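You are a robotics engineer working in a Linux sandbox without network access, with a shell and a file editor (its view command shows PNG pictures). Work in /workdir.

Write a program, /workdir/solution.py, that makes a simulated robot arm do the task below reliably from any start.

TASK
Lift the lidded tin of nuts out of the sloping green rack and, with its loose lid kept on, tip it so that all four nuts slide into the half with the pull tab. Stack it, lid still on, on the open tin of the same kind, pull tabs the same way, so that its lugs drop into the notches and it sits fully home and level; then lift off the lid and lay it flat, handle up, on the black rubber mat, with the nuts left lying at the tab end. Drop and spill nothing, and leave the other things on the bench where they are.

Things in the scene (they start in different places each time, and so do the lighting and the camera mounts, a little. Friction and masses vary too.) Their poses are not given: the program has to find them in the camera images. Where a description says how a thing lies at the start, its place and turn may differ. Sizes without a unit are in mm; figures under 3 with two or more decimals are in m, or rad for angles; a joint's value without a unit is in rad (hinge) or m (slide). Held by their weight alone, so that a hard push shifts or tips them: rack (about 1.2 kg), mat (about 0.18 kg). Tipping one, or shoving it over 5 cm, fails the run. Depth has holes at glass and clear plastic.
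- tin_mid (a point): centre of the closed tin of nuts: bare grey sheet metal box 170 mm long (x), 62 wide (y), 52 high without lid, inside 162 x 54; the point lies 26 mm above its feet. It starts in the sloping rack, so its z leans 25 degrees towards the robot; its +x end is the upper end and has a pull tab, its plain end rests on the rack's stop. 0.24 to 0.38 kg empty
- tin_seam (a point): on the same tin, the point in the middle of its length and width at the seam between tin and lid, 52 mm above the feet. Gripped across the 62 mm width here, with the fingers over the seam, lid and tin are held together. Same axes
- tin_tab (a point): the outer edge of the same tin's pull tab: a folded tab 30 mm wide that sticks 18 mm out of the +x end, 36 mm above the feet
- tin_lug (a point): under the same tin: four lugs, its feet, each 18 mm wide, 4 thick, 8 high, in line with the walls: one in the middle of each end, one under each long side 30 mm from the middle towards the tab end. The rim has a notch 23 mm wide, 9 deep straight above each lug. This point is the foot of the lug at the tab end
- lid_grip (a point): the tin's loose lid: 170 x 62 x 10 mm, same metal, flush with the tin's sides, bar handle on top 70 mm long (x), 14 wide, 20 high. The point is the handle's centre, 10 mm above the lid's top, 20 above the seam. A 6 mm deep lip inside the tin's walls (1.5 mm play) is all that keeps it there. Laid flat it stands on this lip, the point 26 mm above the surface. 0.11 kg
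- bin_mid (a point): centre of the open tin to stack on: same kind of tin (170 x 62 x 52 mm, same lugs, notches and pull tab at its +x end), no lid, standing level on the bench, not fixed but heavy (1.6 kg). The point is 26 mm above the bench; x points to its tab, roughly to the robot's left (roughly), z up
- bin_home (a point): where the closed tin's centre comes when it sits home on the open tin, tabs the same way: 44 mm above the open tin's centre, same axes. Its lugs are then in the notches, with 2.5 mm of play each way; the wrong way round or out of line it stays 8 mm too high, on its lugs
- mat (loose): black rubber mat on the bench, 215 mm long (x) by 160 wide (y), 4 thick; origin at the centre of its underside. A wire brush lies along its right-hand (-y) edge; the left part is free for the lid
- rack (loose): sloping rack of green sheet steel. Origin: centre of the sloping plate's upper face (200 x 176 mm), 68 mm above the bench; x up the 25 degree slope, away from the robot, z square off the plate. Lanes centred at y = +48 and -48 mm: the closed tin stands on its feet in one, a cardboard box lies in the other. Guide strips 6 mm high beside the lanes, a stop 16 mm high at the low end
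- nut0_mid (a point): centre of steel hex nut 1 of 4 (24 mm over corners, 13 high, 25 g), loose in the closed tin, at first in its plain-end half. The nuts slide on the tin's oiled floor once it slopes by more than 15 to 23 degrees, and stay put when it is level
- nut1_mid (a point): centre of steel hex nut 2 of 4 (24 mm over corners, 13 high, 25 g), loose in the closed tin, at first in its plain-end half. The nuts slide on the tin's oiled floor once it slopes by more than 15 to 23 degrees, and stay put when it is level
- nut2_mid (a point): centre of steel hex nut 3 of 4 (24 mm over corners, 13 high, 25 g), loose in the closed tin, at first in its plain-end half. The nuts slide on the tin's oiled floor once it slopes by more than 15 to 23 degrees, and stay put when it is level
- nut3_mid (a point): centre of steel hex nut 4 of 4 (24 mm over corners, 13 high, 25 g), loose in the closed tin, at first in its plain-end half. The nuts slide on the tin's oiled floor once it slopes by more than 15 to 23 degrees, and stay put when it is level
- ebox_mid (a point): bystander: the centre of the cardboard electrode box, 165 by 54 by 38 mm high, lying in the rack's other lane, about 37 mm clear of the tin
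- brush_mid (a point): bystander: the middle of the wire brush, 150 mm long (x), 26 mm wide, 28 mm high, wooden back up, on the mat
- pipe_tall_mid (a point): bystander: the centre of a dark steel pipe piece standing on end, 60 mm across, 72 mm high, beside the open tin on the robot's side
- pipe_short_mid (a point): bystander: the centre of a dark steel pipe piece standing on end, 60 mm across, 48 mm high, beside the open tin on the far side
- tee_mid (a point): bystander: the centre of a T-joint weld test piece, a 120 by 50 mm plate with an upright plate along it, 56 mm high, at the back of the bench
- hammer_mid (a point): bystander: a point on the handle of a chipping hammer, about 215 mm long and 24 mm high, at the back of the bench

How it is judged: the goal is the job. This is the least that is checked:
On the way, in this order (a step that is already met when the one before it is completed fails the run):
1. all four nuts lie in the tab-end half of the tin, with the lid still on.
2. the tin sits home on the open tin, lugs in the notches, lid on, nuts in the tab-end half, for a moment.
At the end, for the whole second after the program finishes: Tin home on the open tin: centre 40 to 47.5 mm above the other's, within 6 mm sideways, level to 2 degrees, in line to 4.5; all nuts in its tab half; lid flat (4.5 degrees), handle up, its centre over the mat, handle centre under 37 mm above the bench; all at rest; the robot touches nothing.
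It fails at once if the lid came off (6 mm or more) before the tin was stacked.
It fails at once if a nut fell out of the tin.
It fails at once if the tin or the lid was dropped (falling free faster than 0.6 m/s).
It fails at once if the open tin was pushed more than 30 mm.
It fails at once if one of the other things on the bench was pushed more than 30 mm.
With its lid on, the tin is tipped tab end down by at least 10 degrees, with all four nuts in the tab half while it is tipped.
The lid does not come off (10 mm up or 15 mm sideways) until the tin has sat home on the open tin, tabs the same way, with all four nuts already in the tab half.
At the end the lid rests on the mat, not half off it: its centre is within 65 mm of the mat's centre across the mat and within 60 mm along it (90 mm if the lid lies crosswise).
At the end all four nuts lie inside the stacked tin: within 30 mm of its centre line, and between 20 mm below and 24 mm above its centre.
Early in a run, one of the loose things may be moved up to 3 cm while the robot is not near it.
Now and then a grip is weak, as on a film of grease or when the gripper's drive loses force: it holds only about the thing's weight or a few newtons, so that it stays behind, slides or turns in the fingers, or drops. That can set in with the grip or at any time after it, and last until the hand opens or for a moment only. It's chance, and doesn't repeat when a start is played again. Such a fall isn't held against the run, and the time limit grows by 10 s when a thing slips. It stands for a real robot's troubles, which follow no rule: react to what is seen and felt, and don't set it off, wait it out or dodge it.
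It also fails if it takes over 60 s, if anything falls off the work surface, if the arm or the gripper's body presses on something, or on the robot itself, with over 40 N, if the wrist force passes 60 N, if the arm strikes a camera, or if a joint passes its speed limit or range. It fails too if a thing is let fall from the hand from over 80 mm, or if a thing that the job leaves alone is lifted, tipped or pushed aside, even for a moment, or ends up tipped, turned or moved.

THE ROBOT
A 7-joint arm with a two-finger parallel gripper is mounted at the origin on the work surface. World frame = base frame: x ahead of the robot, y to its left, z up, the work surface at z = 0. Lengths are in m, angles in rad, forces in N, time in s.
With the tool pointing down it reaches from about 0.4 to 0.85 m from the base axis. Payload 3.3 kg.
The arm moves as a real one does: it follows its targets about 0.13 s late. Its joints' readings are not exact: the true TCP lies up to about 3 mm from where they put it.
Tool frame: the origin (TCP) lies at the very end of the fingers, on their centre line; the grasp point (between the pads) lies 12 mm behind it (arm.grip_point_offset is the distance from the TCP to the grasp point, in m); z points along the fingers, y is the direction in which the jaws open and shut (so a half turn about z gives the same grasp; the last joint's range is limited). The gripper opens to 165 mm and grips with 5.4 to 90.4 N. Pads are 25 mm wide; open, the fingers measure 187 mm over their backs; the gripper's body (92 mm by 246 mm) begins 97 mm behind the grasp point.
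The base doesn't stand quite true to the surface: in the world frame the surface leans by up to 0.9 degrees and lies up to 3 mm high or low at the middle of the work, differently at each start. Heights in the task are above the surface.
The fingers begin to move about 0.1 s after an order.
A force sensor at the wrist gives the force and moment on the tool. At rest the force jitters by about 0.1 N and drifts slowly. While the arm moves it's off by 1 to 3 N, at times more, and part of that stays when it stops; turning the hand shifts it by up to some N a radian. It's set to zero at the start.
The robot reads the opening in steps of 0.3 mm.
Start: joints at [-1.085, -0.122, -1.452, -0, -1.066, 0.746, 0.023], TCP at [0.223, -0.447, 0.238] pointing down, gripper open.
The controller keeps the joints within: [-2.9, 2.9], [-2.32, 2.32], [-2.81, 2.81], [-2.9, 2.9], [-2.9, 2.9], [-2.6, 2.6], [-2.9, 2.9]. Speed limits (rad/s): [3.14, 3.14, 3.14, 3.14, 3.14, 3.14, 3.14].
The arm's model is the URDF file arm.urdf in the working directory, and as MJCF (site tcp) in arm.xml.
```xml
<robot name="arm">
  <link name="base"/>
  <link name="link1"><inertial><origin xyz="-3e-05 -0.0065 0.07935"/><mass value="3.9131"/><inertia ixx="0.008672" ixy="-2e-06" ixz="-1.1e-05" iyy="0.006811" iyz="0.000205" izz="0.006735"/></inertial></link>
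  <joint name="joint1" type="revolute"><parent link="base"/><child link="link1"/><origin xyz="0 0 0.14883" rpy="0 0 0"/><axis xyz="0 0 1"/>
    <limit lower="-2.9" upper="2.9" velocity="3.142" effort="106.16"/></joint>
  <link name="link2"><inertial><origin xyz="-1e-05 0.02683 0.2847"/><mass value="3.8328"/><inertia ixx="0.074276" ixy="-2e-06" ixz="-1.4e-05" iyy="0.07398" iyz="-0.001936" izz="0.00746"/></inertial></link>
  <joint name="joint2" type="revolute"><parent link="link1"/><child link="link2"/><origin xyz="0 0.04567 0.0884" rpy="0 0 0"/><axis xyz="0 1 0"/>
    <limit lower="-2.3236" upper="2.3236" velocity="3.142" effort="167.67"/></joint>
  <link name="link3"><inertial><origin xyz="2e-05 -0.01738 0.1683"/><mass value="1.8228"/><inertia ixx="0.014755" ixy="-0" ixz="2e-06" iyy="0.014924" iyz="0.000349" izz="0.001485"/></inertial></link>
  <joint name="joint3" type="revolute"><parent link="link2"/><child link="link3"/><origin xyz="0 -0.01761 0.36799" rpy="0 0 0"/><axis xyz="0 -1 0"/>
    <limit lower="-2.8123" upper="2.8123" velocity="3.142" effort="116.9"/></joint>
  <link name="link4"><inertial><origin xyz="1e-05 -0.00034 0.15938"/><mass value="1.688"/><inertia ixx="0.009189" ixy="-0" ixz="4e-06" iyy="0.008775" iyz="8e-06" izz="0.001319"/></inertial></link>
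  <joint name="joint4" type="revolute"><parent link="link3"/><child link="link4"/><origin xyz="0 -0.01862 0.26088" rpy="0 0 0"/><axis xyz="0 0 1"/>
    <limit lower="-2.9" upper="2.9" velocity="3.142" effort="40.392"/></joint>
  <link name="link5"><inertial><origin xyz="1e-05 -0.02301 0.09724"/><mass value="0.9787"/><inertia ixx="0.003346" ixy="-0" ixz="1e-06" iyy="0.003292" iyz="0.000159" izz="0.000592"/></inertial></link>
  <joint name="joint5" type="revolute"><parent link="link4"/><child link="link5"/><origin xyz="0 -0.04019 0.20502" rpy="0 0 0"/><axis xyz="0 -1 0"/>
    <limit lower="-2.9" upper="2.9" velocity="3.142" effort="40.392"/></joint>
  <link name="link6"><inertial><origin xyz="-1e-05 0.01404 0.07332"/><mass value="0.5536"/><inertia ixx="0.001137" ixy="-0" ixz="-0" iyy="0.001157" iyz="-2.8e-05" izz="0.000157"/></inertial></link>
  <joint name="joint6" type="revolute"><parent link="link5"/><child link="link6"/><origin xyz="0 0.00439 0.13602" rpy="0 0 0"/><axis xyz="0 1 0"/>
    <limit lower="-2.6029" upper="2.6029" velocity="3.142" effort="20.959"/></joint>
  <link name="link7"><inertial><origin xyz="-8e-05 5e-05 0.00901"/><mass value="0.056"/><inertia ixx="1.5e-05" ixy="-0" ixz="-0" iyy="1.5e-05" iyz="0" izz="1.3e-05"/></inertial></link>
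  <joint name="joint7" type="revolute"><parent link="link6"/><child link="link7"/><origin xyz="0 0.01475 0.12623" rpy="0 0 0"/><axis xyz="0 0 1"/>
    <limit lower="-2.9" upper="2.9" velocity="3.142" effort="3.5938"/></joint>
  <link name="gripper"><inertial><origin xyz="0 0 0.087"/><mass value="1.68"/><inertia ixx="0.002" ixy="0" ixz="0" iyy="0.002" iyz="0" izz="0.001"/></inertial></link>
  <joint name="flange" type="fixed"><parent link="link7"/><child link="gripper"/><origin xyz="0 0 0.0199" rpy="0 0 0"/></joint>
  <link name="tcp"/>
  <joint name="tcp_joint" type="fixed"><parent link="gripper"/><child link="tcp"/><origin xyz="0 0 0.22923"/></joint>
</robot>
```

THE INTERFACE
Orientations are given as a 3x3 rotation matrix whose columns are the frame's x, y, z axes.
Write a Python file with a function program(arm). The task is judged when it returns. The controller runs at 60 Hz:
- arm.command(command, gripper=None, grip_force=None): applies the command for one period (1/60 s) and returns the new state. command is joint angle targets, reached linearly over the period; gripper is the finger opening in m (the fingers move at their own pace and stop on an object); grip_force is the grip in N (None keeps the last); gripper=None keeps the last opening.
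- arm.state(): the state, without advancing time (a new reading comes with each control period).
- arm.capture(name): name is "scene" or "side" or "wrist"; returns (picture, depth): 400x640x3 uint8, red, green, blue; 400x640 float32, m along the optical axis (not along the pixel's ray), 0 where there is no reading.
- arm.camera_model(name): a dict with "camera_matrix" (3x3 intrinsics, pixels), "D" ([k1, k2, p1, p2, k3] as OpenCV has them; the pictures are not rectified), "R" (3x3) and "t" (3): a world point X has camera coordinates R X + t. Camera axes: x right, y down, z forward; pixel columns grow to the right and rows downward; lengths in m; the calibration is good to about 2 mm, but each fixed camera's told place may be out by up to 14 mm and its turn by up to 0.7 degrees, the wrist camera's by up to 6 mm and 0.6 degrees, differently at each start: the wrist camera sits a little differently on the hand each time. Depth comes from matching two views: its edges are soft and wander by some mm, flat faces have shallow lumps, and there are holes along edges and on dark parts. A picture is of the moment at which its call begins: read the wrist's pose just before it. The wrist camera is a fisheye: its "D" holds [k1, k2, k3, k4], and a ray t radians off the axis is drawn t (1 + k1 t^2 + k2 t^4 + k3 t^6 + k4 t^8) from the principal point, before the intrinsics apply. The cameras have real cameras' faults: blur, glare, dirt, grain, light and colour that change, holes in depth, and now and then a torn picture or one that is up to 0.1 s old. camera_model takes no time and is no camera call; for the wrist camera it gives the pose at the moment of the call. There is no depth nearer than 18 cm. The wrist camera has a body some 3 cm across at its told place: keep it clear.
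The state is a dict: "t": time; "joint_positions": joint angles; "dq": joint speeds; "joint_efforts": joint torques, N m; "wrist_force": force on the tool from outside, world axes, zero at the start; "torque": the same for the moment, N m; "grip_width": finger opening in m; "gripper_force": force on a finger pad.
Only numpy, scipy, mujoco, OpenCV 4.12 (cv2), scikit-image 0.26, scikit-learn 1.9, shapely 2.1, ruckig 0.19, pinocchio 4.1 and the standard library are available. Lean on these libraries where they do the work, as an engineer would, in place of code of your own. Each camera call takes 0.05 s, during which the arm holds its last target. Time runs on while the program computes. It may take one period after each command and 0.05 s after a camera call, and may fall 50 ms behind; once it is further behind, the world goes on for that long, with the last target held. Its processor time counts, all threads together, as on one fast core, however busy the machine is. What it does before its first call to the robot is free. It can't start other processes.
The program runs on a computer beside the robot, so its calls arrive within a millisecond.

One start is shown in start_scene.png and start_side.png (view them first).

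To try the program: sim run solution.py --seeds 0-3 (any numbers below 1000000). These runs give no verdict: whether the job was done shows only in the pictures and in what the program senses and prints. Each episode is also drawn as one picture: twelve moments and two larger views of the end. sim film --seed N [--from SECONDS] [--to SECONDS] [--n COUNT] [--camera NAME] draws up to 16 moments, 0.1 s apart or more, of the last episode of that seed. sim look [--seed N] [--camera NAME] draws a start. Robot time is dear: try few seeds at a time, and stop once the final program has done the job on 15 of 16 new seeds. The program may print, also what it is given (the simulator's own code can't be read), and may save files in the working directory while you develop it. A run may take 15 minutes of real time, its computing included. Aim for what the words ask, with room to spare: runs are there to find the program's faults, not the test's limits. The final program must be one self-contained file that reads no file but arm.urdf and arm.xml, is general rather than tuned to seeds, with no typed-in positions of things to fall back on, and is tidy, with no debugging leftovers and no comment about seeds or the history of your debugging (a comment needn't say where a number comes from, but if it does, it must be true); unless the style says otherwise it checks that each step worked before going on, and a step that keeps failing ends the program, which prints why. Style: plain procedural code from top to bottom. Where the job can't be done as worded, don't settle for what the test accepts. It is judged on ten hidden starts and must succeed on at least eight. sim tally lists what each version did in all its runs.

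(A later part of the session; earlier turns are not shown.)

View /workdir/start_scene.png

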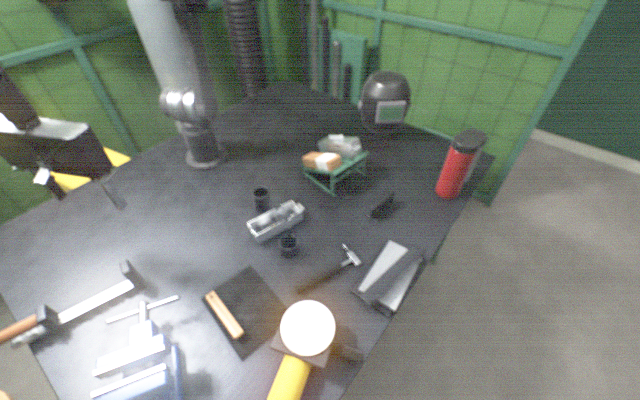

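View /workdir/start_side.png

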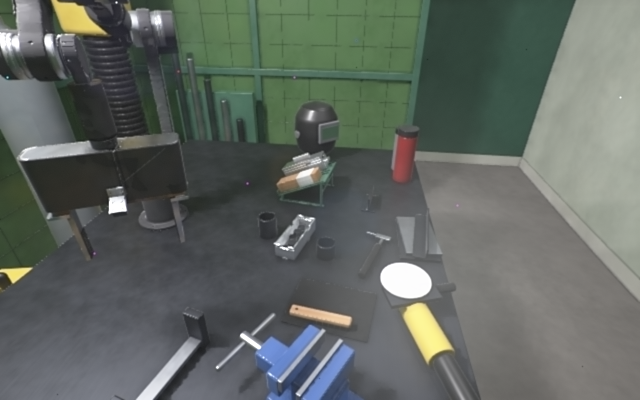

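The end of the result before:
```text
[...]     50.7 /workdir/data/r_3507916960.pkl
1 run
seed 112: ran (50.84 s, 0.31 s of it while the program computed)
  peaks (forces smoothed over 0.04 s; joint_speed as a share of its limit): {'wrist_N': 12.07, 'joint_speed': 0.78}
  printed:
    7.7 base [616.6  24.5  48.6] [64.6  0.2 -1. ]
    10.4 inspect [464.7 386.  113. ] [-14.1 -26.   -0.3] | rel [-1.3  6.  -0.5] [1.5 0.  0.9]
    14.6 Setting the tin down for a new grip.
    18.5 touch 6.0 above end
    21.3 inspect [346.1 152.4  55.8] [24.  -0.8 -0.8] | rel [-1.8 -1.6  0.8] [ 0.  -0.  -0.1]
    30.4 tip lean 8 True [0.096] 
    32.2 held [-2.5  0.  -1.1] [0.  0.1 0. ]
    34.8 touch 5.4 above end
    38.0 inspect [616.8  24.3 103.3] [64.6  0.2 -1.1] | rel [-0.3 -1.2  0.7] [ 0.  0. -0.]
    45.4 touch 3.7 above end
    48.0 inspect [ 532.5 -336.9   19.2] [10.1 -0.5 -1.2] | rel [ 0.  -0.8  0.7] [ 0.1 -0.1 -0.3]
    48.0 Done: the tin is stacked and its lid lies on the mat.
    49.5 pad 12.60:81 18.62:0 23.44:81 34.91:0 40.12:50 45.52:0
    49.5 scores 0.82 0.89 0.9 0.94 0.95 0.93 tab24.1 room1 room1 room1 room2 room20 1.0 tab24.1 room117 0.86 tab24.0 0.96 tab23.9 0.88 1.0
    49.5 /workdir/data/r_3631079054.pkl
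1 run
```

```bash
cd /workdir; cat solution.py | sed -n 1,420p; awk 'length>110{print FILENAME": "FNR": "length}' solution.py
```

```bash
cd /workdir; sed -n '420,$p' solution.py
```

```text
"""Take the lidded tin from the rack, tip its nuts to the tab end, stack it, lay its lid on the mat.

Poses are 4x4 matrices. The frame of a tin or a lid lies in the middle of its top, x towards the
tab, z up. Everything is found in the wrist camera's depth, because that holds in any light.
"""
from types import SimpleNamespace

import cv2
import mujoco
import numpy as np
from scipy.optimize import least_squares
from scipy.spatial.distance import cdist
from scipy.spatial.transform import Rotation

RATE = 60
TRIES = 3  # for a look, a grip or a tip
ROUNDS = 5  # for taking hold of the tin or the lid afresh

# The things (m, rad, N)
HALF_LENGTH, HALF_WIDTH = 0.085, 0.031
RIM_HEIGHT, CLOSED_HEIGHT, LID_HEIGHT, MAT_HEIGHT = 0.052, 0.062, 0.016, 0.004
HOME_RISE = 0.054  # from the open tin's rim to the lid's top when stacked
LUG_HEIGHT = 0.008
TAB_DROP = 0.024  # from the lid's top down to the tab
HANDLE_LENGTH = 0.070
RACK_SLOPE = np.radians(25)
LEAST_TIN_WEIGHT = 3.0  # well over the lid's weight alone
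NUT_MOMENT, LEAST_NUT_MOMENT = 0.087, 0.07  # N m; four sliding nuts shift 0.09 to 0.13, as they pack

# Where a thing can rest: (height of the lid's top above the bench, slope)
RESTS = {"tin": [(0.121, RACK_SLOPE),  # in the rack
                 (0.085, np.radians(16)),  # with one end on the rack's stop
                 (CLOSED_HEIGHT, 0.0),  # on the bench
                 (RIM_HEIGHT + HOME_RISE, 0.0)],  # stacked
         "lid": [(LID_HEIGHT + MAT_HEIGHT / 2, 0.0),  # on the bench or the mat
                 (RIM_HEIGHT + HOME_RISE, 0.0),  # on the stacked tin
                 (0.080, RACK_SLOPE)]}  # in the rack

# The handling (m, rad, N)
TRAVEL_HEIGHT = 0.215  # the fingertips and a held tin clear the rack
# Grips on the tin: (lean away from the tab, place along the tin). The first keeps the held lid just
# beyond the camera's blind range; the others only serve to fetch the tin from beside something tall.
TIN_GRIPS = [(np.radians(8), 0.0), (np.radians(30), -0.025), (np.radians(-25), 0.0), (np.radians(-35), 0.03)]
LANDS_OUTWARD, LANDS_TABWARD = 0.0009, 0.0006  # by how much the tin lands off its aim, on average
TIN_FORCE, LID_FORCE, SOFT_FORCE = 80.0, 50.0, 5.4
TIN_OPEN, LID_OPEN = 0.085, 0.100
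LID_SIDE = -np.pi / 2  # the camera's side of the lid while the jaws hold the handle's ends
LID_PLACE = 0.02  # from the mat's centre to the middle of its free part

DEPTH_ROWS = 260  # the rest of the wrist picture shows the gripper

# The height map of the bench
CELL = 0.004
MAP_CORNER = np.array([0.1, -0.7])
MAP_SHAPE = (225, 350)

MODEL = mujoco.MjModel.from_xml_path("arm.xml")
DATA = mujoco.MjData(MODEL)
JOINT_LIMITS = MODEL.jnt_range[:, 1] - 0.03


# ---------------------------------------------------------------- geometry

def pose(xyz=(0, 0, 0), yaw=0.0, pitch=0.0, roll=0.0):
    T = np.eye(4)
    T[:3, :3] = Rotation.from_euler("ZYX", [yaw, pitch, roll]).as_matrix()
    T[:3, 3] = xyz
    return T


def shift(x=0.0, y=0.0, z=0.0):
    return pose((x, y, z))


def yaw_of(T):
    return np.arctan2(T[1, 0], T[0, 0])


def tilt_of(T):
    return np.arccos(min(1.0, T[2, 2]))


def bearing_of(T):
    return np.arctan2(T[1, 3], T[0, 3])


def transform(T, points):
    return points @ T[:3, :3].T + T[:3, 3]


def relative(T, other):
    return np.linalg.solve(T, other)


def at_height(T, z):
    return shift(z=z - T[2, 3]) @ T


def hand_down(xyz, yaw):
    """The tool pointing down, its camera on the side that yaw points to."""
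    return pose(xyz, yaw, np.pi)


# ---------------------------------------------------------------- motion

def tool_pose(q):
    DATA.qpos[:] = q
    mujoco.mj_kinematics(MODEL, DATA)
    T = np.eye(4)
    T[:3, :3] = DATA.site_xmat[0].reshape(3, 3)
    T[:3, 3] = DATA.site_xpos[0]
    return T


def solve_joints(T, q=None):
    """Inverse kinematics; None if out of reach. Joint 6 follows joint 2 to use up the spare joint."""
    if q is None:
        twist = (bearing_of(T) - yaw_of(T)) % (2 * np.pi) - np.pi
        q = np.array([bearing_of(T), 0.0, -1.5, 0.0, -0.9, 0.75, twist])
    J = np.zeros((7, 7))
    J[6] = [0, -0.6, 0, 0, 0, 1, 0]
    for _ in range(60):
        now = tool_pose(q)
        turn = Rotation.from_matrix(T[:3, :3] @ now[:3, :3].T).as_rotvec()
        error = np.r_[T[:3, 3] - now[:3, 3], turn, 0.75 - J[6] @ q]
        if np.abs(error).max() < 1e-5:
            q = (q + np.pi) % (2 * np.pi) - np.pi
            return q if (np.abs(q) < JOINT_LIMITS).all() else None
        mujoco.mj_comPos(MODEL, DATA)
        mujoco.mj_jacSite(MODEL, DATA, J[:3], J[3:6], 0)
        step = np.linalg.solve(J.T @ J + 1e-6 * np.eye(7), J.T @ error)
        q = q + step * min(1.0, 0.3 / np.abs(step).max())
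    return None


def joints_for(T, q=None):
    q = solve_joints(T, q)
    if q is None:
        raise RuntimeError(f"the hand cannot reach {T[:3, 3].round(3)} as needed")
    return q


def send(rig, q, **gripper):
    """One control period. Notes it when the pads press less than they should."""
    rig.q = q
    state = rig.arm.command(q, **gripper)
    rig.weak = state["gripper_force"] < 0.85 * rig.grip_force
    rig.slipped = rig.slipped or rig.weak
    return state


def wait(rig, seconds):
    return [send(rig, rig.q) for _ in range(round(seconds * RATE))]


def smooth_steps(seconds):
    u = np.linspace(0, 1, int(seconds * RATE) + 1)[1:]
    return u ** 3 * (10 - 15 * u + 6 * u * u)


def swing_to(rig, T, speed=1.3):
    """A move in joint space, for use above everything on the bench."""
    start, change = rig.q, joints_for(T) - rig.q
    distance = np.linalg.norm(T[:3, 3] - tool_pose(start)[:3, 3])
    for u in smooth_steps(max(0.5, np.abs(change).max() / speed, 2.1 * np.sqrt(distance / speed))):
        send(rig, start + u * change)


def move_to(rig, T, seconds, stop_if_weak=False):
    """A move of the tool along a straight line."""
    start = tool_pose(rig.q)
    turn = Rotation.from_matrix(start[:3, :3].T @ T[:3, :3]).as_rotvec()
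    between = np.eye(4)
    for u in smooth_steps(seconds):
        if stop_if_weak and rig.weak:
            return
        between[:3, :3] = start[:3, :3] @ Rotation.from_rotvec(u * turn).as_matrix()
        between[:3, 3] = start[:3, 3] + u * (T[:3, 3] - start[:3, 3])
        send(rig, joints_for(between, rig.q))


def rise_to(rig, z):
    T = tool_pose(rig.q)
    if z - T[2, 3] > 0.002:
        move_to(rig, at_height(T, z), 0.3 + 4 * (z - T[2, 3]))


def sensed(rig, key, seconds=0.15):
    return np.mean([state[key] for state in wait(rig, seconds)], axis=0)


def actual_pose(rig):
    return tool_pose(rig.arm.state()["joint_positions"])


def press_towards(rig, T, force, speed):
    """Go straight towards T until something pushes back; returns the tool's pose there, or None."""
    start = tool_pose(rig.q)
    way = T[:3, 3] - start[:3, 3]
    length = max(np.linalg.norm(way), 1e-6)
    free = sensed(rig, "wrist_force")
    pushes = [0.0] * 3
    for travelled in np.r_[np.arange(0, length, speed / RATE), [length] * 12]:
        state = send(rig, joints_for(pose(way * travelled / length) @ start, rig.q))
        pushes = pushes[1:] + [(free - state["wrist_force"]) @ way / length]
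        if min(pushes) > force:
            touch = actual_pose(rig)
            move_to(rig, pose(-0.001 * way / length) @ touch, 0.1)
            return touch
    return None


def set_fingers(rig, opening, force=None):
    """Move the fingers until they stop; returns their opening."""
    widths = [send(rig, rig.q, gripper=opening, grip_force=force)["grip_width"]]
    while len(widths) < 18 or (np.ptp(widths[-8:]) > 0.0005 and len(widths) < 2 * RATE):
        widths.append(send(rig, rig.q)["grip_width"])
    return widths[-1]


def let_go(rig, opening):
    rig.grip_force = 0.0
    if set_fingers(rig, opening) < opening - 0.005:
        raise RuntimeError("the fingers do not open")


def holds(rig, width):
    return abs(rig.arm.state()["grip_width"] - width) < 0.003


# ---------------------------------------------------------------- seeing

def set_up(arm):
    camera = arm.camera_model("wrist")
    q = np.array(arm.state()["joint_positions"])
    world_to_camera = np.eye(4)
    world_to_camera[:3, :3], world_to_camera[:3, 3] = camera["R"], camera["t"]
    pixels = np.stack(np.meshgrid(np.arange(640.0), np.arange(DEPTH_ROWS)), axis=-1).reshape(-1, 1, 2)
    rays = cv2.fisheye.undistortPoints(pixels, camera["camera_matrix"], camera["D"])[:, 0]
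    return SimpleNamespace(arm=arm, q=q, rays=np.c_[rays, np.ones(len(rays))],
                           mount=np.linalg.inv(world_to_camera @ tool_pose(q)),
                           bench=np.eye(4), obstacles=np.full(MAP_SHAPE, np.nan, np.float32),
                           horizon=0.0, grip_force=0.0, weak=False, slipped=False, tipped=False)


def look(rig, frames=3, settle=0.35):
    """Point clouds from the wrist camera, in the world frame, one for each picture."""
    wait(rig, settle)
    shots = [(actual_pose(rig), rig.arm.capture("wrist")[1]) for _ in range(frames)]
    # The hand hides the lower part of the picture, from a row that differs with the camera's seat.
    open_rows = np.flatnonzero((shots[0][1][:DEPTH_ROWS, 300:340] > 0).mean(1) > 0.3)
    rig.horizon = rig.rays[640 * open_rows.max(initial=0) + 320, 1]
    clouds = []
    for tool, depth in shots:
        depth = depth.ravel()[:len(rig.rays)]
        seen = (depth > 0) & (depth < 0.8)
        clouds.append(transform(tool @ rig.mount, rig.rays[seen] * depth[seen, None]))
    return clouds


def fit_plane(points, T, tolerances):
    """Lay the frame's xy plane onto the points that are near it."""
    for tolerance in tolerances:
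        local = transform(np.linalg.inv(T), points)
        local = local[np.abs(local[:, 2]) < tolerance]
        if len(local) < 100:
            return None
        a, b, c = np.linalg.lstsq(np.c_[local[:, :2], np.ones(len(local))], local[:, 2], rcond=None)[0]
        T = T @ pose((0, 0, c), 0, -np.arctan(a), np.arctan(b))
    return T


def fit_bench(points, T, radius):
    """Lay the frame onto the bench around it."""
    near = points[np.linalg.norm(points[:, :2] - T[:2, 3], axis=1) < radius]
    T = fit_plane(near[::3], T, (0.02, 0.008, 0.005, 0.003, 0.002, 0.002))
    if T is None:
        raise RuntimeError("the wrist camera does not see the bench")
    return T


def on_bench(rig, xy, yaw, height=0.0):
    """A frame parallel to the bench, at a height above it."""
    normal, origin = rig.bench[:3, 2], rig.bench[:3, 3]
    z = origin[2] - normal[:2] @ (xy - origin[:2]) / normal[2]
    T = rig.bench @ pose(yaw=yaw - yaw_of(rig.bench))
    T[:3, 3] = *xy, z + height
    return T


def height_map(rig, points, around):
    """The height above the bench in each cell, NaN where nothing was seen. Renews the bench's plane."""
    rig.bench = fit_bench(points, on_bench(rig, around[:2, 3], 0), 0.35)
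    heights = ((points - rig.bench[:3, 3]) @ rig.bench[:3, 2]).astype(np.float32)
    cells = np.rint((points[:, :2] - MAP_CORNER) / CELL).astype(int)
    below_hand = points[:, 2] < actual_pose(rig)[2, 3] - 0.03
    keep = (cells >= 0).all(1) & (cells < MAP_SHAPE).all(1) & (heights > -0.02) & below_hand
    grid = np.full(MAP_SHAPE, -1, np.float32)
    np.maximum.at(grid, tuple(cells[keep].T), heights[keep])
    grid = np.where(grid == -1, cv2.dilate(grid, np.ones((3, 3), np.uint8)), grid)
    return np.where(grid == -1, np.nan, grid)


def lattice(xs, ys):
    return np.stack(np.meshgrid(xs, ys), axis=-1).reshape(-1, 2) / 1000


def ring(half_x, half_y, step):
    along = np.linspace(-half_x, half_x, 2 * half_x // step + 1)
    across = np.linspace(-half_y, half_y, 2 * half_y // step + 1)
    return np.vstack([lattice(along, [-half_y, half_y]), lattice([-half_x, half_x], across)])


def band(xy, low, high, base=0.0, slope=0.0):
    """Template rows (x, y, lowest, highest height) for points on a slope; low and high in mm."""
    z = base + xy[:, 0] * np.tan(slope)
    return np.c_[xy[:, 0] * np.cos(slope), xy[:, 1], z + low / 1000, z + high / 1000]


def lid_template(height, slope):
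    """A lid's top, its handle, and the drop all round."""
    return np.vstack([band(lattice(np.linspace(-76, 76, 14), [-23, -17, 17, 23]), -11, 11, height, slope),
                      band(lattice(np.linspace(-26, 26, 8), [-2, 2]), 11, 34, height, slope),
                      band(ring(96, 44, 10), -200, -21 if height > 0.1 else -9, height, slope)])


def open_tin_template():
    """The rim, the bench around it, and the inside."""
    return np.vstack([band(ring(83, 29, 6), 36, 60), band(ring(112, 45, 10), -10, 12),
                      band(lattice(np.linspace(-68, 68, 16), [-12, 12]), 5, 42)])


def mat_template():
    """The brush, then both sides of the mat's edges."""
    along = np.linspace(-68, 68, 18)
    return np.vstack([band(lattice(along, [-61, -55, -49]), 24, 40),
                      band(lattice(along, [-78, -32]), -3, 12),
                      band(lattice([-98, 98], np.linspace(-70, 70, 15)), 2.5, 8),
                      band(lattice([-116, 116], np.linspace(-70, 70, 15)), -4, 2.5),
                      band(lattice(np.linspace(-95, 95, 15), [-15, 25, 70]), 2.5, 8),
                      band(lattice(np.linspace(-95, 95, 15), [-90, 90]), -4, 2.5)])


def match(grid, template, yaws, near=None, radius=0.06):
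    """Slide and turn a template over the height map; returns its best place, yaw and score."""
    anchor = template[0]
    cells = np.argwhere((grid > anchor[2]) & (grid < anchor[3]))
    if near is None:
        cells = cells[cells.sum(1) % 2 == 0]
    padding = 70
    padded = np.pad(grid, padding, constant_values=np.nan)
    strides = np.array([padded.shape[1], 1])
    best = None, None, 0.0
    for yaw in yaws:
        turned = template[:, :2] @ pose(yaw=yaw)[:2, :2].T
        centres = cells - np.rint(turned[0] / CELL).astype(int)
        xy = centres * CELL + MAP_CORNER
        keep = np.hypot(*xy.T) < 0.8 if near is None else np.hypot(*(xy - near).T) < radius
        if not keep.any():
            continue
        offsets = np.rint(turned / CELL).astype(int) @ strides
        heights = padded.ravel()[((centres[keep] + padding) @ strides)[:, None] + offsets]
        fits = (heights > template[:, 2]) & (heights < template[:, 3])
        scores = fits.mean(1) + 0.5 * np.isnan(heights).mean(1)
        if scores.max() > best[2]:
            best = xy[keep][scores.argmax()], yaw, scores.max()
    return best


def turns(middle, spread, step=4):
    return middle + np.radians(np.arange(-spread, spread + 1, step))


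def edge_offsets(local, span):
    """Where the points of a tin's top end, all round its outline: rows (x, y, nx, ny, offset)."""
    top = local[(local[:, 2] > -0.006) & (local[:, 2] < 0.005)]
    halves = HALF_LENGTH, HALF_WIDTH
    rows = []
    for axis, sign in (0, 1), (0, -1), (1, 1), (1, -1):
        out, along = sign * top[:, axis] - halves[axis], top[:, 1 - axis]
        limit = halves[1 - axis] - 0.003
        bins = np.floor((along + limit) / 0.004).astype(int)
        keep = (np.abs(out) < span) & (np.abs(along) < limit)
        furthest = np.full(int(2 * limit / 0.004) + 1, -np.inf)
        np.maximum.at(furthest, bins[keep], out[keep])
        for index in np.flatnonzero(np.isfinite(furthest)):
            row = np.zeros(5)
            row[axis], row[1 - axis] = sign * halves[axis], (index + 0.5) * 0.004 - limit
            row[2 + axis], row[4] = sign, furthest[index]
            rows.append(row)
    return np.array(rows).reshape(-1, 5)


def fit_outline(rig, clouds, T):
    """Slide and turn the frame in its plane until a tin's outline fits; None if it does not."""
    clouds = [c[np.linalg.norm(c - T[:3, 3], axis=1) < 0.12] for c in clouds]
    camera = actual_pose(rig) @ rig.mount
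    for span in 0.014, 0.007, 0.005:
        rows = np.vstack([edge_offsets(transform(np.linalg.inv(T), c), span) for c in clouds])
        # Where the hand cuts the view off, the points end without there being an edge.
        ends = rows[:, :2] + rows[:, 2:4] * rows[:, 4:]
        ends = transform(relative(camera, T), np.c_[ends, np.zeros(len(ends))])
        rows = rows[ends[:, 1] / ends[:, 2] < rig.horizon - 0.025]
        x, y, nx, ny, offsets = rows.T
        if min((nx != 0).sum(), (ny > 0).sum(), (ny < 0).sum()) < 4 * len(clouds):
            return None
        # The last unknown is how much larger or smaller the outline looks in depth.
        A = np.c_[nx, ny, x * ny - y * nx, np.ones(len(rows))]
        fit = least_squares(lambda p: A @ p - offsets, np.zeros(4), lambda p: A,
                            loss="soft_l1", f_scale=0.0007)
        T = T @ pose((*fit.x[:2], 0), fit.x[2])
    return T if abs(fit.x[3]) < 0.003 and np.median(np.abs(fit.fun)) < 0.002 else None


def fit_lid(rig, clouds, T):
    """The exact pose of a lid's top from a rough one, or None."""
    points = np.vstack(clouds)
    for tolerances in (0.012, 0.005, 0.003), (0.002,):
        local = transform(np.linalg.inv(T), points)
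        T = fit_plane(points[(np.abs(local[:, :2]) < [0.078, 0.025]).all(1)], T, tolerances)
solution.py: 590: 112
solution.py: 616: 112
solution.py: 729: 113
```

```text
        T = fit_plane(points[(np.abs(local[:, :2]) < [0.078, 0.025]).all(1)], T, tolerances)
        if T is not None:
            T = fit_outline(rig, clouds, T)
        if T is None:
            return None
    return T


def fit_open_tin(rig, clouds, rough):
    """The exact pose of the open tin's rim, or None."""
    grid = height_map(rig, clouds[0], rough)
    if not rig.grip_force:
        rig.obstacles = np.fmax(rig.obstacles, grid)
    xy, yaw, score = match(grid, open_tin_template(), turns(yaw_of(rough), 24, 3), rough[:2, 3])
    if score < 0.7:
        return None
    foot = fit_bench(np.vstack(clouds), on_bench(rig, xy, yaw), 0.2)
    return fit_outline(rig, clouds, foot @ shift(z=RIM_HEIGHT))


def tab_drop(clouds, T):
    """How far the tab lies below the lid's top; None if there is no tab at the frame's +x end."""
    local = transform(np.linalg.inv(T), np.vstack(clouds))
    tab = local[(np.abs(local - [0.096, 0, -0.03]) < [0.005, 0.011, 0.015]).all(1)]
    return -np.median(tab[:, 2]) if len(tab) > 3 * len(clouds) else None


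def patch(T, half_x, half_y):
    """Points that fill a rectangle (mm) in the frame's xy plane."""
    xy = lattice(np.arange(-half_x, half_x, 4), np.arange(-half_y, half_y, 4))
    return transform(T, np.c_[xy, np.zeros(len(xy))])


def obstacle_heights(rig, points):
    """The known heights of what stands under the points; NaN where unseen."""
    cells = np.rint((points[:, :2] - MAP_CORNER) / CELL).astype(int)
    return rig.obstacles[tuple(np.clip(cells, 0, np.array(MAP_SHAPE) - 1).T)]


def highest_under(rig, T, half_x, half_y):
    """The top of what stands under a rectangle (mm), stray points aside."""
    return np.percentile(np.nan_to_num(obstacle_heights(rig, patch(T, half_x, half_y))), 98.5)


def look_down_on(rig, T, yaw, frames=3):
    """Bring the camera over a thing, on the side of the hand that yaw points to, and look."""
    view = hand_down(T[:3, 3], yaw) @ shift(x=min(0.11, np.hypot(*T[:2, 3]) - 0.25))
    rise_to(rig, TRAVEL_HEIGHT)
    swing_to(rig, at_height(view, max(TRAVEL_HEIGHT, highest_under(rig, view, 50, 80) + 0.04)))
    return look(rig, frames)


def overviews(rig, reach):
    """Look at the bench from the right and the middle, then the left; yields the growing height map."""
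    clouds = []
    rise_to(rig, TRAVEL_HEIGHT)
    for bearing in -0.5, 0.05, 0.55:
        swing_to(rig, pose(yaw=bearing) @ hand_down((reach, 0, 0.3), 0))
        clouds += look(rig, 1, settle=0.25)
        if len(clouds) > 1:
            yield height_map(rig, np.vstack(clouds), shift(x=0.55))


# ---------------------------------------------------------------- finding the things

def survey(rig):
    """The rough poses of the closed tin, the open tin and the mat."""
    height, slope = RESTS["tin"][0]
    wanted = {"closed tin": (lid_template(height, slope), turns(0, 60), height, 0.82),
              "open tin": (open_tin_template(), turns(np.pi / 2, 76), RIM_HEIGHT, 0.74),
              "mat": (mat_template(), turns(0, 48), MAT_HEIGHT, 0.74)}
    found = {}
    for slack, grid in zip((0.0, 0.07), overviews(rig, 0.38)):
        rig.obstacles = grid
        for name, (template, yaws, height, least_score) in wanted.items():
            xy, yaw, score = match(grid, template, yaws)
            if score > least_score - slack:
                found[name] = on_bench(rig, xy, yaw, height)
        if len(found) == len(wanted):
            return found["closed tin"] @ pose(pitch=-slope), found["open tin"], found["mat"]
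    raise RuntimeError("not found: " + ", ".join(wanted.keys() - found.keys()))


def calibrate_on_fingertip(rig):
    """Correct the camera's place along the tool by the tip of the wide-open finger that it sees."""
    points = transform(np.linalg.inv(actual_pose(rig)), np.vstack(look(rig, 3, settle=0)))
    pad_y = -rig.arm.state()["grip_width"] / 2
    finger = points[(np.abs(points - [0, pad_y, -0.01]) < [0.02, 0.012, 0.025]).all(1)]
    if len(finger) < 100:
        print("The fingertip is not to be seen; the camera's told height is kept.")
        return
    pad = finger[np.abs(finger[:, 1] - np.median(finger[:, 1])) < 0.002]
    strips = np.array_split(pad[np.argsort(pad[:, 0])], 12)
    tip = np.median([strip[:, 2].max() for strip in strips]) + 0.0035  # depth stops short of the tip
    rig.mount = shift(z=-np.clip(tip, -0.007, 0.007)) @ rig.mount


def calibrate_on_open_tin(rig, rough):
    """Correct the camera's place and tilt until two opposite views agree on the open tin's pose."""
    def correction(p):
        return pose((p[0], p[1], 0), 0, p[2], p[3])

    def mismatch(p, views):
        a, b = (tool @ correction(p) @ seen for tool, seen in views)
        return np.r_[a[:2, 3] - b[:2, 3], a[:2, 2] - b[:2, 2]]

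    views = {}
    send(rig, rig.q, gripper=TIN_OPEN)
    for side in (-1, 1) * TRIES:
        clouds = look_down_on(rig, rough, bearing_of(rough) + side * np.pi / 2, 4)
        tin = fit_open_tin(rig, clouds, rough)
        if tin is None:
            continue
        rough, tool = tin, actual_pose(rig)
        views[side] = tool, relative(tool, tin)
        if len(views) < 2:
            continue
        p = least_squares(mismatch, np.zeros(4), args=(views.values(),)).x
        if np.hypot(*p[:2]) < 0.011 and np.hypot(*p[2:]) < np.radians(1.3):
            rig.mount = correction(p) @ rig.mount
            a, b = (tool @ correction(p) @ seen for tool, seen in views.values())
            return halfway(a, b)
    raise RuntimeError("no two views of the open tin agree")


def halfway(a, b):
    step = relative(a, b)
    return a @ pose(step[:3, 3] / 2, yaw_of(step) / 2)


def inspect(rig, rough, side, tabbed):
    """Look closely at a lid, on its tin or not; returns its exact pose, or None if it is not there."""
    clouds = look_down_on(rig, rough, yaw_of(rough) + side)
    slope = np.arcsin(rough[2, 0])
    for attempt in range(2):
        if attempt:  # glare leaves holes in the depth, and moves with the camera
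            move_to(rig, tool_pose(rig.q) @ shift(-0.03, 0.05, -0.03), 0.6)
            clouds = look(rig)
        grid = height_map(rig, clouds[0], rough)
        height = relative(rig.bench, rough)[2, 3]
        xy, yaw, score = match(grid, lid_template(height, slope), turns(yaw_of(rough), 24, 3), rough[:2, 3])
        if score < 0.7:
            continue
        T = fit_lid(rig, clouds, on_bench(rig, xy, yaw, height) @ pose(pitch=-slope))
        if T is not None:
            turned = T @ pose(yaw=np.pi)
            backwards = tabbed and tab_drop(clouds, T) is None and tab_drop(clouds, turned) is not None
            return turned if backwards and tilt_of(T) < RACK_SLOPE / 2 else T
    return None


def locate(rig, name, rough, side):
    """The exact pose of the "tin" or the "lid", seen from a side; searches if it is not where expected."""
    T = None if rough is None else inspect(rig, rough, side, name == "tin")
    if T is not None:
        return T
    print(f"The {name} is not where it should be; searching.")
    for grid in overviews(rig, 0.3):
        finds = [match(grid, lid_template(height, slope), turns(0, 60) if slope else turns(np.pi / 2, 88))
                 + (height, slope) for height, slope in RESTS[name]]
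        xy, yaw, score, height, slope = max(finds, key=lambda find: find[2])
        if score > 0.76:
            T = inspect(rig, on_bench(rig, xy, yaw, height) @ pose(pitch=-slope), side, name == "tin")
        if T is not None:
            return T
    raise RuntimeError(f"the {name} is nowhere to be found with its handle up")


def free_place(rig, turn):
    """The nearest place on the bench with room for the tin and the hand; turn is from the bearing."""
    places = [on_bench(rig, reach * np.array([np.cos(bearing), np.sin(bearing)]), bearing + turn, CLOSED_HEIGHT)
              for reach in np.arange(0.29, 0.7, 0.03) for bearing in turns(0, 48, 6)]
    hand = tool_pose(rig.q)[:2, 3]
    for T in sorted(places, key=lambda T: np.linalg.norm(T[:2, 3] - hand)):
        under_tin = obstacle_heights(rig, patch(T, 120, 70))
        under_hand = obstacle_heights(rig, patch(T, 150, 150))
        if (under_tin > 0.012).mean() < 0.01 and np.isnan(under_tin).mean() < 0.3 \
                and (under_hand > 0.11).mean() < 0.01:
            return T
    raise RuntimeError("there is no free place to set the tin down")


# ---------------------------------------------------------------- the steps

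def body_clearance(rig, tool):
    """How far the underside of the gripper's body stays from the tall things on the bench."""
    heights = cv2.medianBlur(np.nan_to_num(rig.obstacles), 5)
    cells = np.argwhere(heights > 0.1)
    underside = transform(tool, np.insert(ring(46, 123, 12), 2, -0.109, axis=1))
    beside = cdist(underside[:, :2], cells * CELL + MAP_CORNER)
    above = np.maximum(0.0, underside[:, 2:] - heights[tuple(cells.T)])
    return np.hypot(beside, above).min(initial=np.inf)


def tin_grasp(rig, tin, side):
    """The tool's pose in the tin's frame, pads over the seam, and whether the grip will do for the job."""
    grasps = [pose((along, 0, -0.012), side, -lean) @ hand_down((0, 0, -0.012), 0) for lean, along in TIN_GRIPS]
    if body_clearance(rig, tin @ grasps[0]) > 0.015:
        return grasps[0], True
    rooms = [body_clearance(rig, tin @ grasp) for grasp in grasps]
    if max(rooms) < 0.003:
        raise RuntimeError("there is no room for the gripper at the tin")
    return grasps[np.argmax(rooms)], np.argmax(rooms) == 0


def carries(rig, width, unloaded, weight):
    """Whether the thing is firm between the fingers, with at least this weight (if any) on the wrist."""
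    for _ in range(5):
        felt = (unloaded - sensed(rig, "wrist_force", 0.12))[2]
        if rig.weak or not holds(rig, width):
            return False
        if weight is None or felt > weight:
            return True
    return False


def pick_up(rig, thing, grasp, width, opening, force, weight=None):
    """Grip a thing and lift it clear. If it does not come along, leave it there and return False."""
    send(rig, rig.q, gripper=opening)
    gripping = thing @ grasp
    above = shift(z=0.055) @ gripping
    if abs(yaw_of(relative(tool_pose(rig.q), above))) > 0.6:
        swing_to(rig, at_height(above, TRAVEL_HEIGHT))
    move_to(rig, above, 0.6 + 2 * np.linalg.norm(relative(tool_pose(rig.q), above)[:3, 3]))
    move_to(rig, gripping, 0.7)
    wait(rig, 0.15)
    for _ in range(TRIES):
        unloaded = sensed(rig, "wrist_force")
        set_fingers(rig, width - 0.03, force)
        rig.grip_force, rig.slipped = force, False
        wait(rig, 0.15)
        if not rig.slipped:
            break
        print("The grip is weak; gripping again.")
        let_go(rig, opening)

    # Straight up, so that what slides falls back into its place. The tin is first weighed so low
    # that the lid's lip is still inside it, should only the lid have come.
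    good = not rig.slipped and holds(rig, width)
    for height, seconds in [(0.005, 0.3), (0.028, 0.5)] if weight else [(0.025, 0.5)]:
        if good:
            move_to(rig, shift(z=height) @ gripping, seconds, stop_if_weak=True)
            good = carries(rig, width, unloaded, weight)
    if good:
        return True

    print("It did not come along properly; putting it back.")
    if actual_pose(rig)[2, 3] - gripping[2, 3] < 0.004:
        move_to(rig, gripping, 0.1)
    else:
        clear_of_stop = shift(x=0.003 if tilt_of(thing) > RACK_SLOPE / 2 else 0)
        press_towards(rig, thing @ clear_of_stop @ grasp, 8.0, 0.03)
    let_go(rig, opening)
    move_to(rig, above, 0.6)
    return False


def tip_nuts(rig, grasp, base):
    """Tip the held tin in view of the open one. Returns whether the nuts slid, and the open tin's pose."""
    station = on_bench(rig, base[:2, 3], bearing_of(base))
    station = station @ shift(x=-min(0.21, np.hypot(*base[:2, 3]) - 0.25))
    station = station @ shift(z=max(0.235, highest_under(rig, station, 130, 70) + 0.135))
    swing_to(rig, station @ grasp, 1.0)
    again = fit_open_tin(rig, look(rig), base)
    if again is not None and np.linalg.norm(relative(base, again)[:2, 3]) > 0.006:
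        print("The open tin has been moved.")
        base = again
    before, tipped_before = sensed(rig, "torque", 0.2), rig.tipped
    for angle, enough in (36, NUT_MOMENT), (46, LEAST_NUT_MOMENT), (46, LEAST_NUT_MOMENT):
        if rig.weak or not holds(rig, 2 * HALF_WIDTH):
            return False, base
        rig.tipped = True
        move_to(rig, station @ pose(pitch=np.radians(angle)) @ grasp, 1.1)
        wait(rig, 0.55)
        move_to(rig, station @ grasp, 1.0)
        wait(rig, 0.35)
        moment = (sensed(rig, "torque", 0.25) - before) @ station[:3, 1]
        # After a tip in an earlier grip the nuts may have no way left to go.
        if moment > enough or tipped_before:
            return True, base
    if rig.slipped:
        return False, base
    raise RuntimeError("the nuts do not all slide to the tab end")


def pose_in_hand(rig, grasp):
    """The tool's pose in the held tin's frame as the camera sees it; None if the tin has turned too far."""
    for settle in 0.3, 0.0:
        clouds = look(rig, 4, settle)
        expected = actual_pose(rig) @ np.linalg.inv(grasp)
        tin = fit_lid(rig, clouds, expected)
        if tin is None:
            continue
        slid = relative(expected, tin)
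        if tilt_of(slid) > np.radians(8):
            return None
        # The tin may have slid a little under its lid, which the tab shows.
        gap = max(0.0, (tab_drop(clouds, tin) or 0.0) - TAB_DROP)
        # The jaws centre and square the tin: it can only slide and turn in their plane.
        slid = pose((slid[0, 3], 0, slid[2, 3] - gap), 0, -np.arcsin(slid[2, 0]))
        return relative(slid, grasp)
    return None if rig.slipped else grasp


def seat(rig, home, held):
    """Lower the tin until its lugs are in the notches, feeling around if they land on the rim."""
    outward = pose(yaw=bearing_of(home))[:3, 0]
    aim = pose(-LANDS_OUTWARD * outward) @ home @ shift(x=-LANDS_TABWARD)
    seconds = 1.0
    for x, y in 0.003 * np.array([(0, 0), (-1, 0), (1, 0), (0, 1), (0, -1), (-1, 1), (-1, -1), (1, 1), (1, -1)]):
        move_to(rig, aim @ shift(x, y, LUG_HEIGHT + 0.005) @ held, seconds)
        wait(rig, 0.2)
        touch = press_towards(rig, aim @ shift(x, y, -0.006) @ held, 4.0, 0.014)
        if touch is not None and relative(home @ held, touch)[2, 3] > -LUG_HEIGHT / 2:
            return True
        if touch is None or rig.weak:
            return False
        print("The lugs missed the notches.")
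        move_to(rig, shift(z=0.004) @ tool_pose(rig.q), 0.2)
        seconds = 0.3
    return False


def set_down(rig, grasp, turn):
    """Stand the held tin on a free part of the bench; returns where, or None if the hand is empty."""
    place = None
    if holds(rig, 2 * HALF_WIDTH):
        place = free_place(rig, turn)
        rise_to(rig, TRAVEL_HEIGHT)
        swing_to(rig, at_height(place @ grasp, TRAVEL_HEIGHT), 1.0)
        move_to(rig, place @ shift(z=0.055) @ grasp, 0.7)
        wait(rig, 0.2)
        touch = press_towards(rig, place @ shift(z=-0.006) @ grasp, 4.0, 0.035)
        if touch is not None and touch[2, 3] > (place @ grasp)[2, 3] + 0.008:
            # It hangs askew: a soft grip lets the bench turn it level.
            send(rig, rig.q, grip_force=SOFT_FORCE)
            press_towards(rig, place @ grasp, 10.0, 0.035)
    let_go(rig, TIN_OPEN)
    return place


def sits_home(home, tin):
    error = relative(home, tin)
    return (np.abs(error[:3, 3]) < [0.006, 0.006, 0.003]).all() and tilt_of(error) < np.radians(2)


def stack_tin(rig, tin, base):
    """Take the tin, tip it and seat it on the open one; returns its pose there."""
    tipped = False
    side = 0.0  # the camera is over the tab, unless the wrist cannot turn far enough for that
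    tin = locate(rig, "tin", tin, side)
    for _ in range(ROUNDS):
        grasp, usable = tin_grasp(rig, tin, side)
        if not pick_up(rig, tin, grasp, 2 * HALF_WIDTH, TIN_OPEN, TIN_FORCE, LEAST_TIN_WEIGHT):
            tin = locate(rig, "tin", tin, side)
            continue
        rise_to(rig, TRAVEL_HEIGHT + 0.01)
        if usable and not tipped:
            tipped, base = tip_nuts(rig, grasp, base)

        home = base @ shift(z=HOME_RISE)
        in_reach = solve_joints(home @ pose(yaw=0.03) @ grasp) is not None
        if usable and tipped and in_reach:
            swing_to(rig, at_height(home @ grasp, tool_pose(rig.q)[2, 3]), 1.0)
            held = pose_in_hand(rig, grasp)
            if held is not None and seat(rig, home, held):
                let_go(rig, TIN_OPEN)
                tin = locate(rig, "tin", home, LID_SIDE)
                if sits_home(home, tin):
                    return tin
                print("The tin does not sit home; taking it again.")
                tipped = tilt_of(tin) < np.radians(10)
                side = side if tipped else 0.0
                continue

        # It has slipped, would not go in, or must be held another way.
        print("Setting the tin down for a new grip.")
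        tipped = tipped and not in_reach and not rig.slipped
        tin = set_down(rig, grasp, np.pi / 2 if side or tipped else 0.0)
        side = np.pi if tipped else 0.0
        tin = locate(rig, "tin", tin, side)
    raise RuntimeError("the tin could not be stacked")


def find_mat(rig, rough):
    """The pose of the mat's top from a look at it, with the hand already above it."""
    for settle in 0.3, 0.0, 0.0:
        grid = height_map(rig, look(rig, 1, settle)[0], rough)
        xy, yaw, score = match(grid, mat_template(), turns(yaw_of(rough), 24, 2), rough[:2, 3])
        if score > 0.62:
            return on_bench(rig, xy, yaw, MAT_HEIGHT)
    raise RuntimeError("the mat is not to be seen")


def lay_lid(rig, lid, mat):
    """Lift off the lid and lay it on the free part of the mat."""
    # Held by the ends of its handle, so that the wide gripper stays over the mat.
    grasp = hand_down((0, 0, 0.0045), LID_SIDE)
    mat_seen = False
    for _ in range(ROUNDS):
        if pick_up(rig, lid, grasp, HANDLE_LENGTH, LID_OPEN, LID_FORCE):
            rise_to(rig, TRAVEL_HEIGHT)
            swing_to(rig, at_height(mat @ shift(y=LID_PLACE + 0.02) @ grasp, TRAVEL_HEIGHT))
            if not mat_seen:
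                mat, mat_seen = find_mat(rig, mat), True
            lid = mat @ shift(y=LID_PLACE, z=LID_HEIGHT)
            if holds(rig, HANDLE_LENGTH):
                move_to(rig, lid @ shift(z=0.025 if rig.slipped else 0.012) @ grasp, 1.1)
                wait(rig, 0.2)
                press_towards(rig, lid @ shift(z=-0.003) @ grasp, 2.5, 0.018)
            let_go(rig, LID_OPEN)
        lid = locate(rig, "lid", lid, LID_SIDE)
        on_mat = relative(mat, lid)
        if (np.abs(on_mat[:3, 3] - [0, LID_PLACE, LID_HEIGHT]) < [0.025, 0.025, 0.004]).all() \
                and tilt_of(on_mat) < np.radians(3):
            return
    raise RuntimeError("the lid could not be laid on the mat")


def program(arm):
    rig = set_up(arm)
    try:
        tin, base, mat = survey(rig)
        calibrate_on_fingertip(rig)
        base = calibrate_on_open_tin(rig, base)
        lid = stack_tin(rig, tin, base)
        lay_lid(rig, lid, mat)
        print("Done: the tin is stacked and its lid lies on the mat.")
    except RuntimeError as reason:
        print("Stopped:", reason)
```

```bash
cd /workdir; python3 - <<'E'
s=open('solution.py').read()
def rep(a,b,n=1):
    global s
    assert s.count(a)==n,(a,s.count(a))
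    s=s.replace(a,b)
rep("Everything is found in the wrist camera's depth, because that holds in any light.","Everything is found in the wrist camera's depth, which the light disturbs least.")
rep("TRIES = 3  # for a look, a grip or a tip","TRIES = 3  # for closing the fingers, and for the pair of calibrating views")
rep('''    view = hand_down(T[:3, 3], yaw) @ shift(x=min(0.11, np.hypot(*T[:2, 3]) - 0.25))
''','''    back = 0.07 + 0.04 * abs(np.cos(yaw - yaw_of(T)))  # so that the hand hides none of it
    view = hand_down(T[:3, 3], yaw) @ shift(x=min(back, np.hypot(*T[:2, 3]) - 0.25))
''')
rep(s[s.index("def seat("):s.index("def set_down")],'''def seat(rig, home, held):
    """Lower the tin into the notches, feeling around if it lands on the rim; True if it may be let go."""
    outward = pose(yaw=bearing_of(home))[:3, 0]
    aim = pose(-LANDS_OUTWARD * outward) @ home @ shift(x=-LANDS_TABWARD)
    steps = (0, 0), (-1, 0), (1, 0), (0, 1), (0, -1), (-1, 1), (-1, -1), (1, 1), (1, -1)
    seconds, rig.slipped = 1.0, False
    for x, y in 0.003 * np.array(steps):
        move_to(rig, aim @ shift(x, y, LUG_HEIGHT + 0.005) @ held, seconds)
        wait(rig, 0.2)
        touch = press_towards(rig, aim @ shift(x, y, -0.006) @ held, 4.0, 0.014)
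        if touch is None:
            return rig.slipped
        # After a slip the hand's height says nothing about the tin's; the camera judges it then.
        if rig.slipped or touch[2, 3] - (home @ held)[2, 3] < LUG_HEIGHT / 2:
            return True
        print("The lugs missed the notches.")
        move_to(rig, shift(z=0.004) @ tool_pose(rig.q), 0.2)
        seconds = 0.3
    return False


''')
rep('''    places = [on_bench(rig, reach * np.array([np.cos(bearing), np.sin(bearing)]), bearing + turn, CLOSED_HEIGHT)
''','''    places = [on_bench(rig, reach * pose(yaw=bearing)[:2, 0], bearing + turn, CLOSED_HEIGHT)
''')
rep('''hand_down((0, 0, -0.012), 0) for lean, along in TIN_GRIPS]''','''hand_down((0, 0, -0.012), 0)
              for lean, along in TIN_GRIPS]''')
open('solution.py','w').write(s)
E
cat > dev/fE.py <<'E'

_sv = survey
def survey(rig):
    t, b, m = _sv(rig)
    return shift(0.028, 0.01) @ t @ pose(yaw=.1), shift(-0.02, 0.02) @ b, shift(0.01, -0.028) @ m
_st = stack_tin
def stack_tin(rig, tin, base): return _st(rig, tin, shift(0.02, -0.02) @ base)
E
cat solution.py dev/fE.py dev/rec.py > dev/runE.py; sim run dev/runE.py --seeds 108 | grep -v drawn
```

```text
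seed 108: ran (41.77 s, 0.4 s of it while the program computed)
  peaks (forces smoothed over 0.04 s; joint_speed as a share of its limit): {'wrist_N': 9.67, 'joint_speed': 0.79}
  printed:
    7.7 base [ 522.2 -356.2   49.8] [94.5  0.1 -0.8]
    9.6 inspect [ 480.2 -146.3  118.8] [-17.7 -25.8   0.2] | rel [-18.6 -16.5   9.8] [-7.1  0.2 -1. ]
    15.0 The open tin has been moved.
    18.4 tip lean 8 True [0.117] 
    21.3 held [-1.5  0.  -3. ] [ 0.  -0.4  0. ]
    23.7 touch 9.6 above end
    26.7 inspect [ 519.4 -356.6  103.8] [94.8  0.1 -0.9] | rel [ 1.4  1.  -1.2] [ 0.1  0.1 -0. ]
    35.1 touch 3.3 above end
    37.7 inspect [552.7 375.9  23.4] [-0.5 -1.2  0.4] | rel [1.  0.  0.2] [-0.5 -0.1  0.1]
    37.7 Done: the tin is stacked and its lid lies on the mat.
    40.4 pad 11.66:80 15.03:45 15.04:25 15.06:15 15.07:80 23.80:0 28.76:50 35.23:0
    40.4 scores 1.0 0.87 0.86 0.94 0.94 0.96 tab24.2 room62 0.84 tab24.5 0.98 tab23.9 0.83 1.0
    40.4 /workdir/data/r_3768220455.pkl
1 run
```

```bash
cd /workdir; sed -i 's/    seconds, rig.slipped = 1.0, False/    seconds = 1.0/' solution.py; sim run solution.py --seeds 2000-2007
```

```text
seed 2000: ran (37.91 s, 0.19 s of it while the program computed)
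  peaks (forces smoothed over 0.04 s; joint_speed as a share of its limit): {'wrist_N': 7.59, 'joint_speed': 0.77}
  printed:
    Done: the tin is stacked and its lid lies on the mat.
seed 2001: ran (40.15 s, 0.18 s of it while the program computed)
  peaks (forces smoothed over 0.04 s; joint_speed as a share of its limit): {'wrist_N': 9.06, 'joint_speed': 0.77}
  printed:
    Done: the tin is stacked and its lid lies on the mat.
seed 2002: ran (39.24 s, 0.16 s of it while the program computed)
  peaks (forces smoothed over 0.04 s; joint_speed as a share of its limit): {'wrist_N': 8.92, 'joint_speed': 0.77}
  printed:
    Done: the tin is stacked and its lid lies on the mat.
seed 2003: ran (38.05 s, 0.18 s of it while the program computed)
  peaks (forces smoothed over 0.04 s; joint_speed as a share of its limit): {'wrist_N': 9.35, 'joint_speed': 0.77}
  printed:
    Done: the tin is stacked and its lid lies on the mat.
seed 2004: ran (39.62 s, 0.17 s of it while the program computed)
  peaks (forces smoothed over 0.04 s; joint_speed as a share of its limit): {'wrist_N': 12.18, 'joint_speed': 0.78}
  printed:
    Done: the tin is stacked and its lid lies on the mat.
seed 2005: ran (38.95 s, 0.22 s of it while the program computed)
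  peaks (forces smoothed over 0.04 s; joint_speed as a share of its limit): {'wrist_N': 12.5, 'joint_speed': 0.77}
  printed:
    The grip is weak; gripping again.
    Done: the tin is stacked and its lid lies on the mat.
seed 2006: ran (38.0 s, 0.15 s of it while the program computed)
  peaks (forces smoothed over 0.04 s; joint_speed as a share of its limit): {'wrist_N': 7.96, 'joint_speed': 0.79}
  printed:
    Done: the tin is stacked and its lid lies on the mat.
seed 2007: ran (37.95 s, 0.17 s of it while the program computed)
  peaks (forces smoothed over 0.04 s; joint_speed as a share of its limit): {'wrist_N': 7.9, 'joint_speed': 0.77}
  printed:
    Done: the tin is stacked and its lid lies on the mat.
seed 2000 drawn, picture: /workdir/pics/film_66_2000.png
seed 2001 drawn, picture: /workdir/pics/film_66_2001.png
seed 2002 drawn, picture: /workdir/pics/film_66_2002.png
seed 2003 drawn, picture: /workdir/pics/film_66_2003.png
seed 2004 drawn, picture: /workdir/pics/film_66_2004.png
seed 2005 drawn, picture: /workdir/pics/film_66_2005.png
seed 2006 drawn, picture: /workdir/pics/film_66_2006.png
seed 2007 drawn, picture: /workdir/pics/film_66_2007.png
8 run
```

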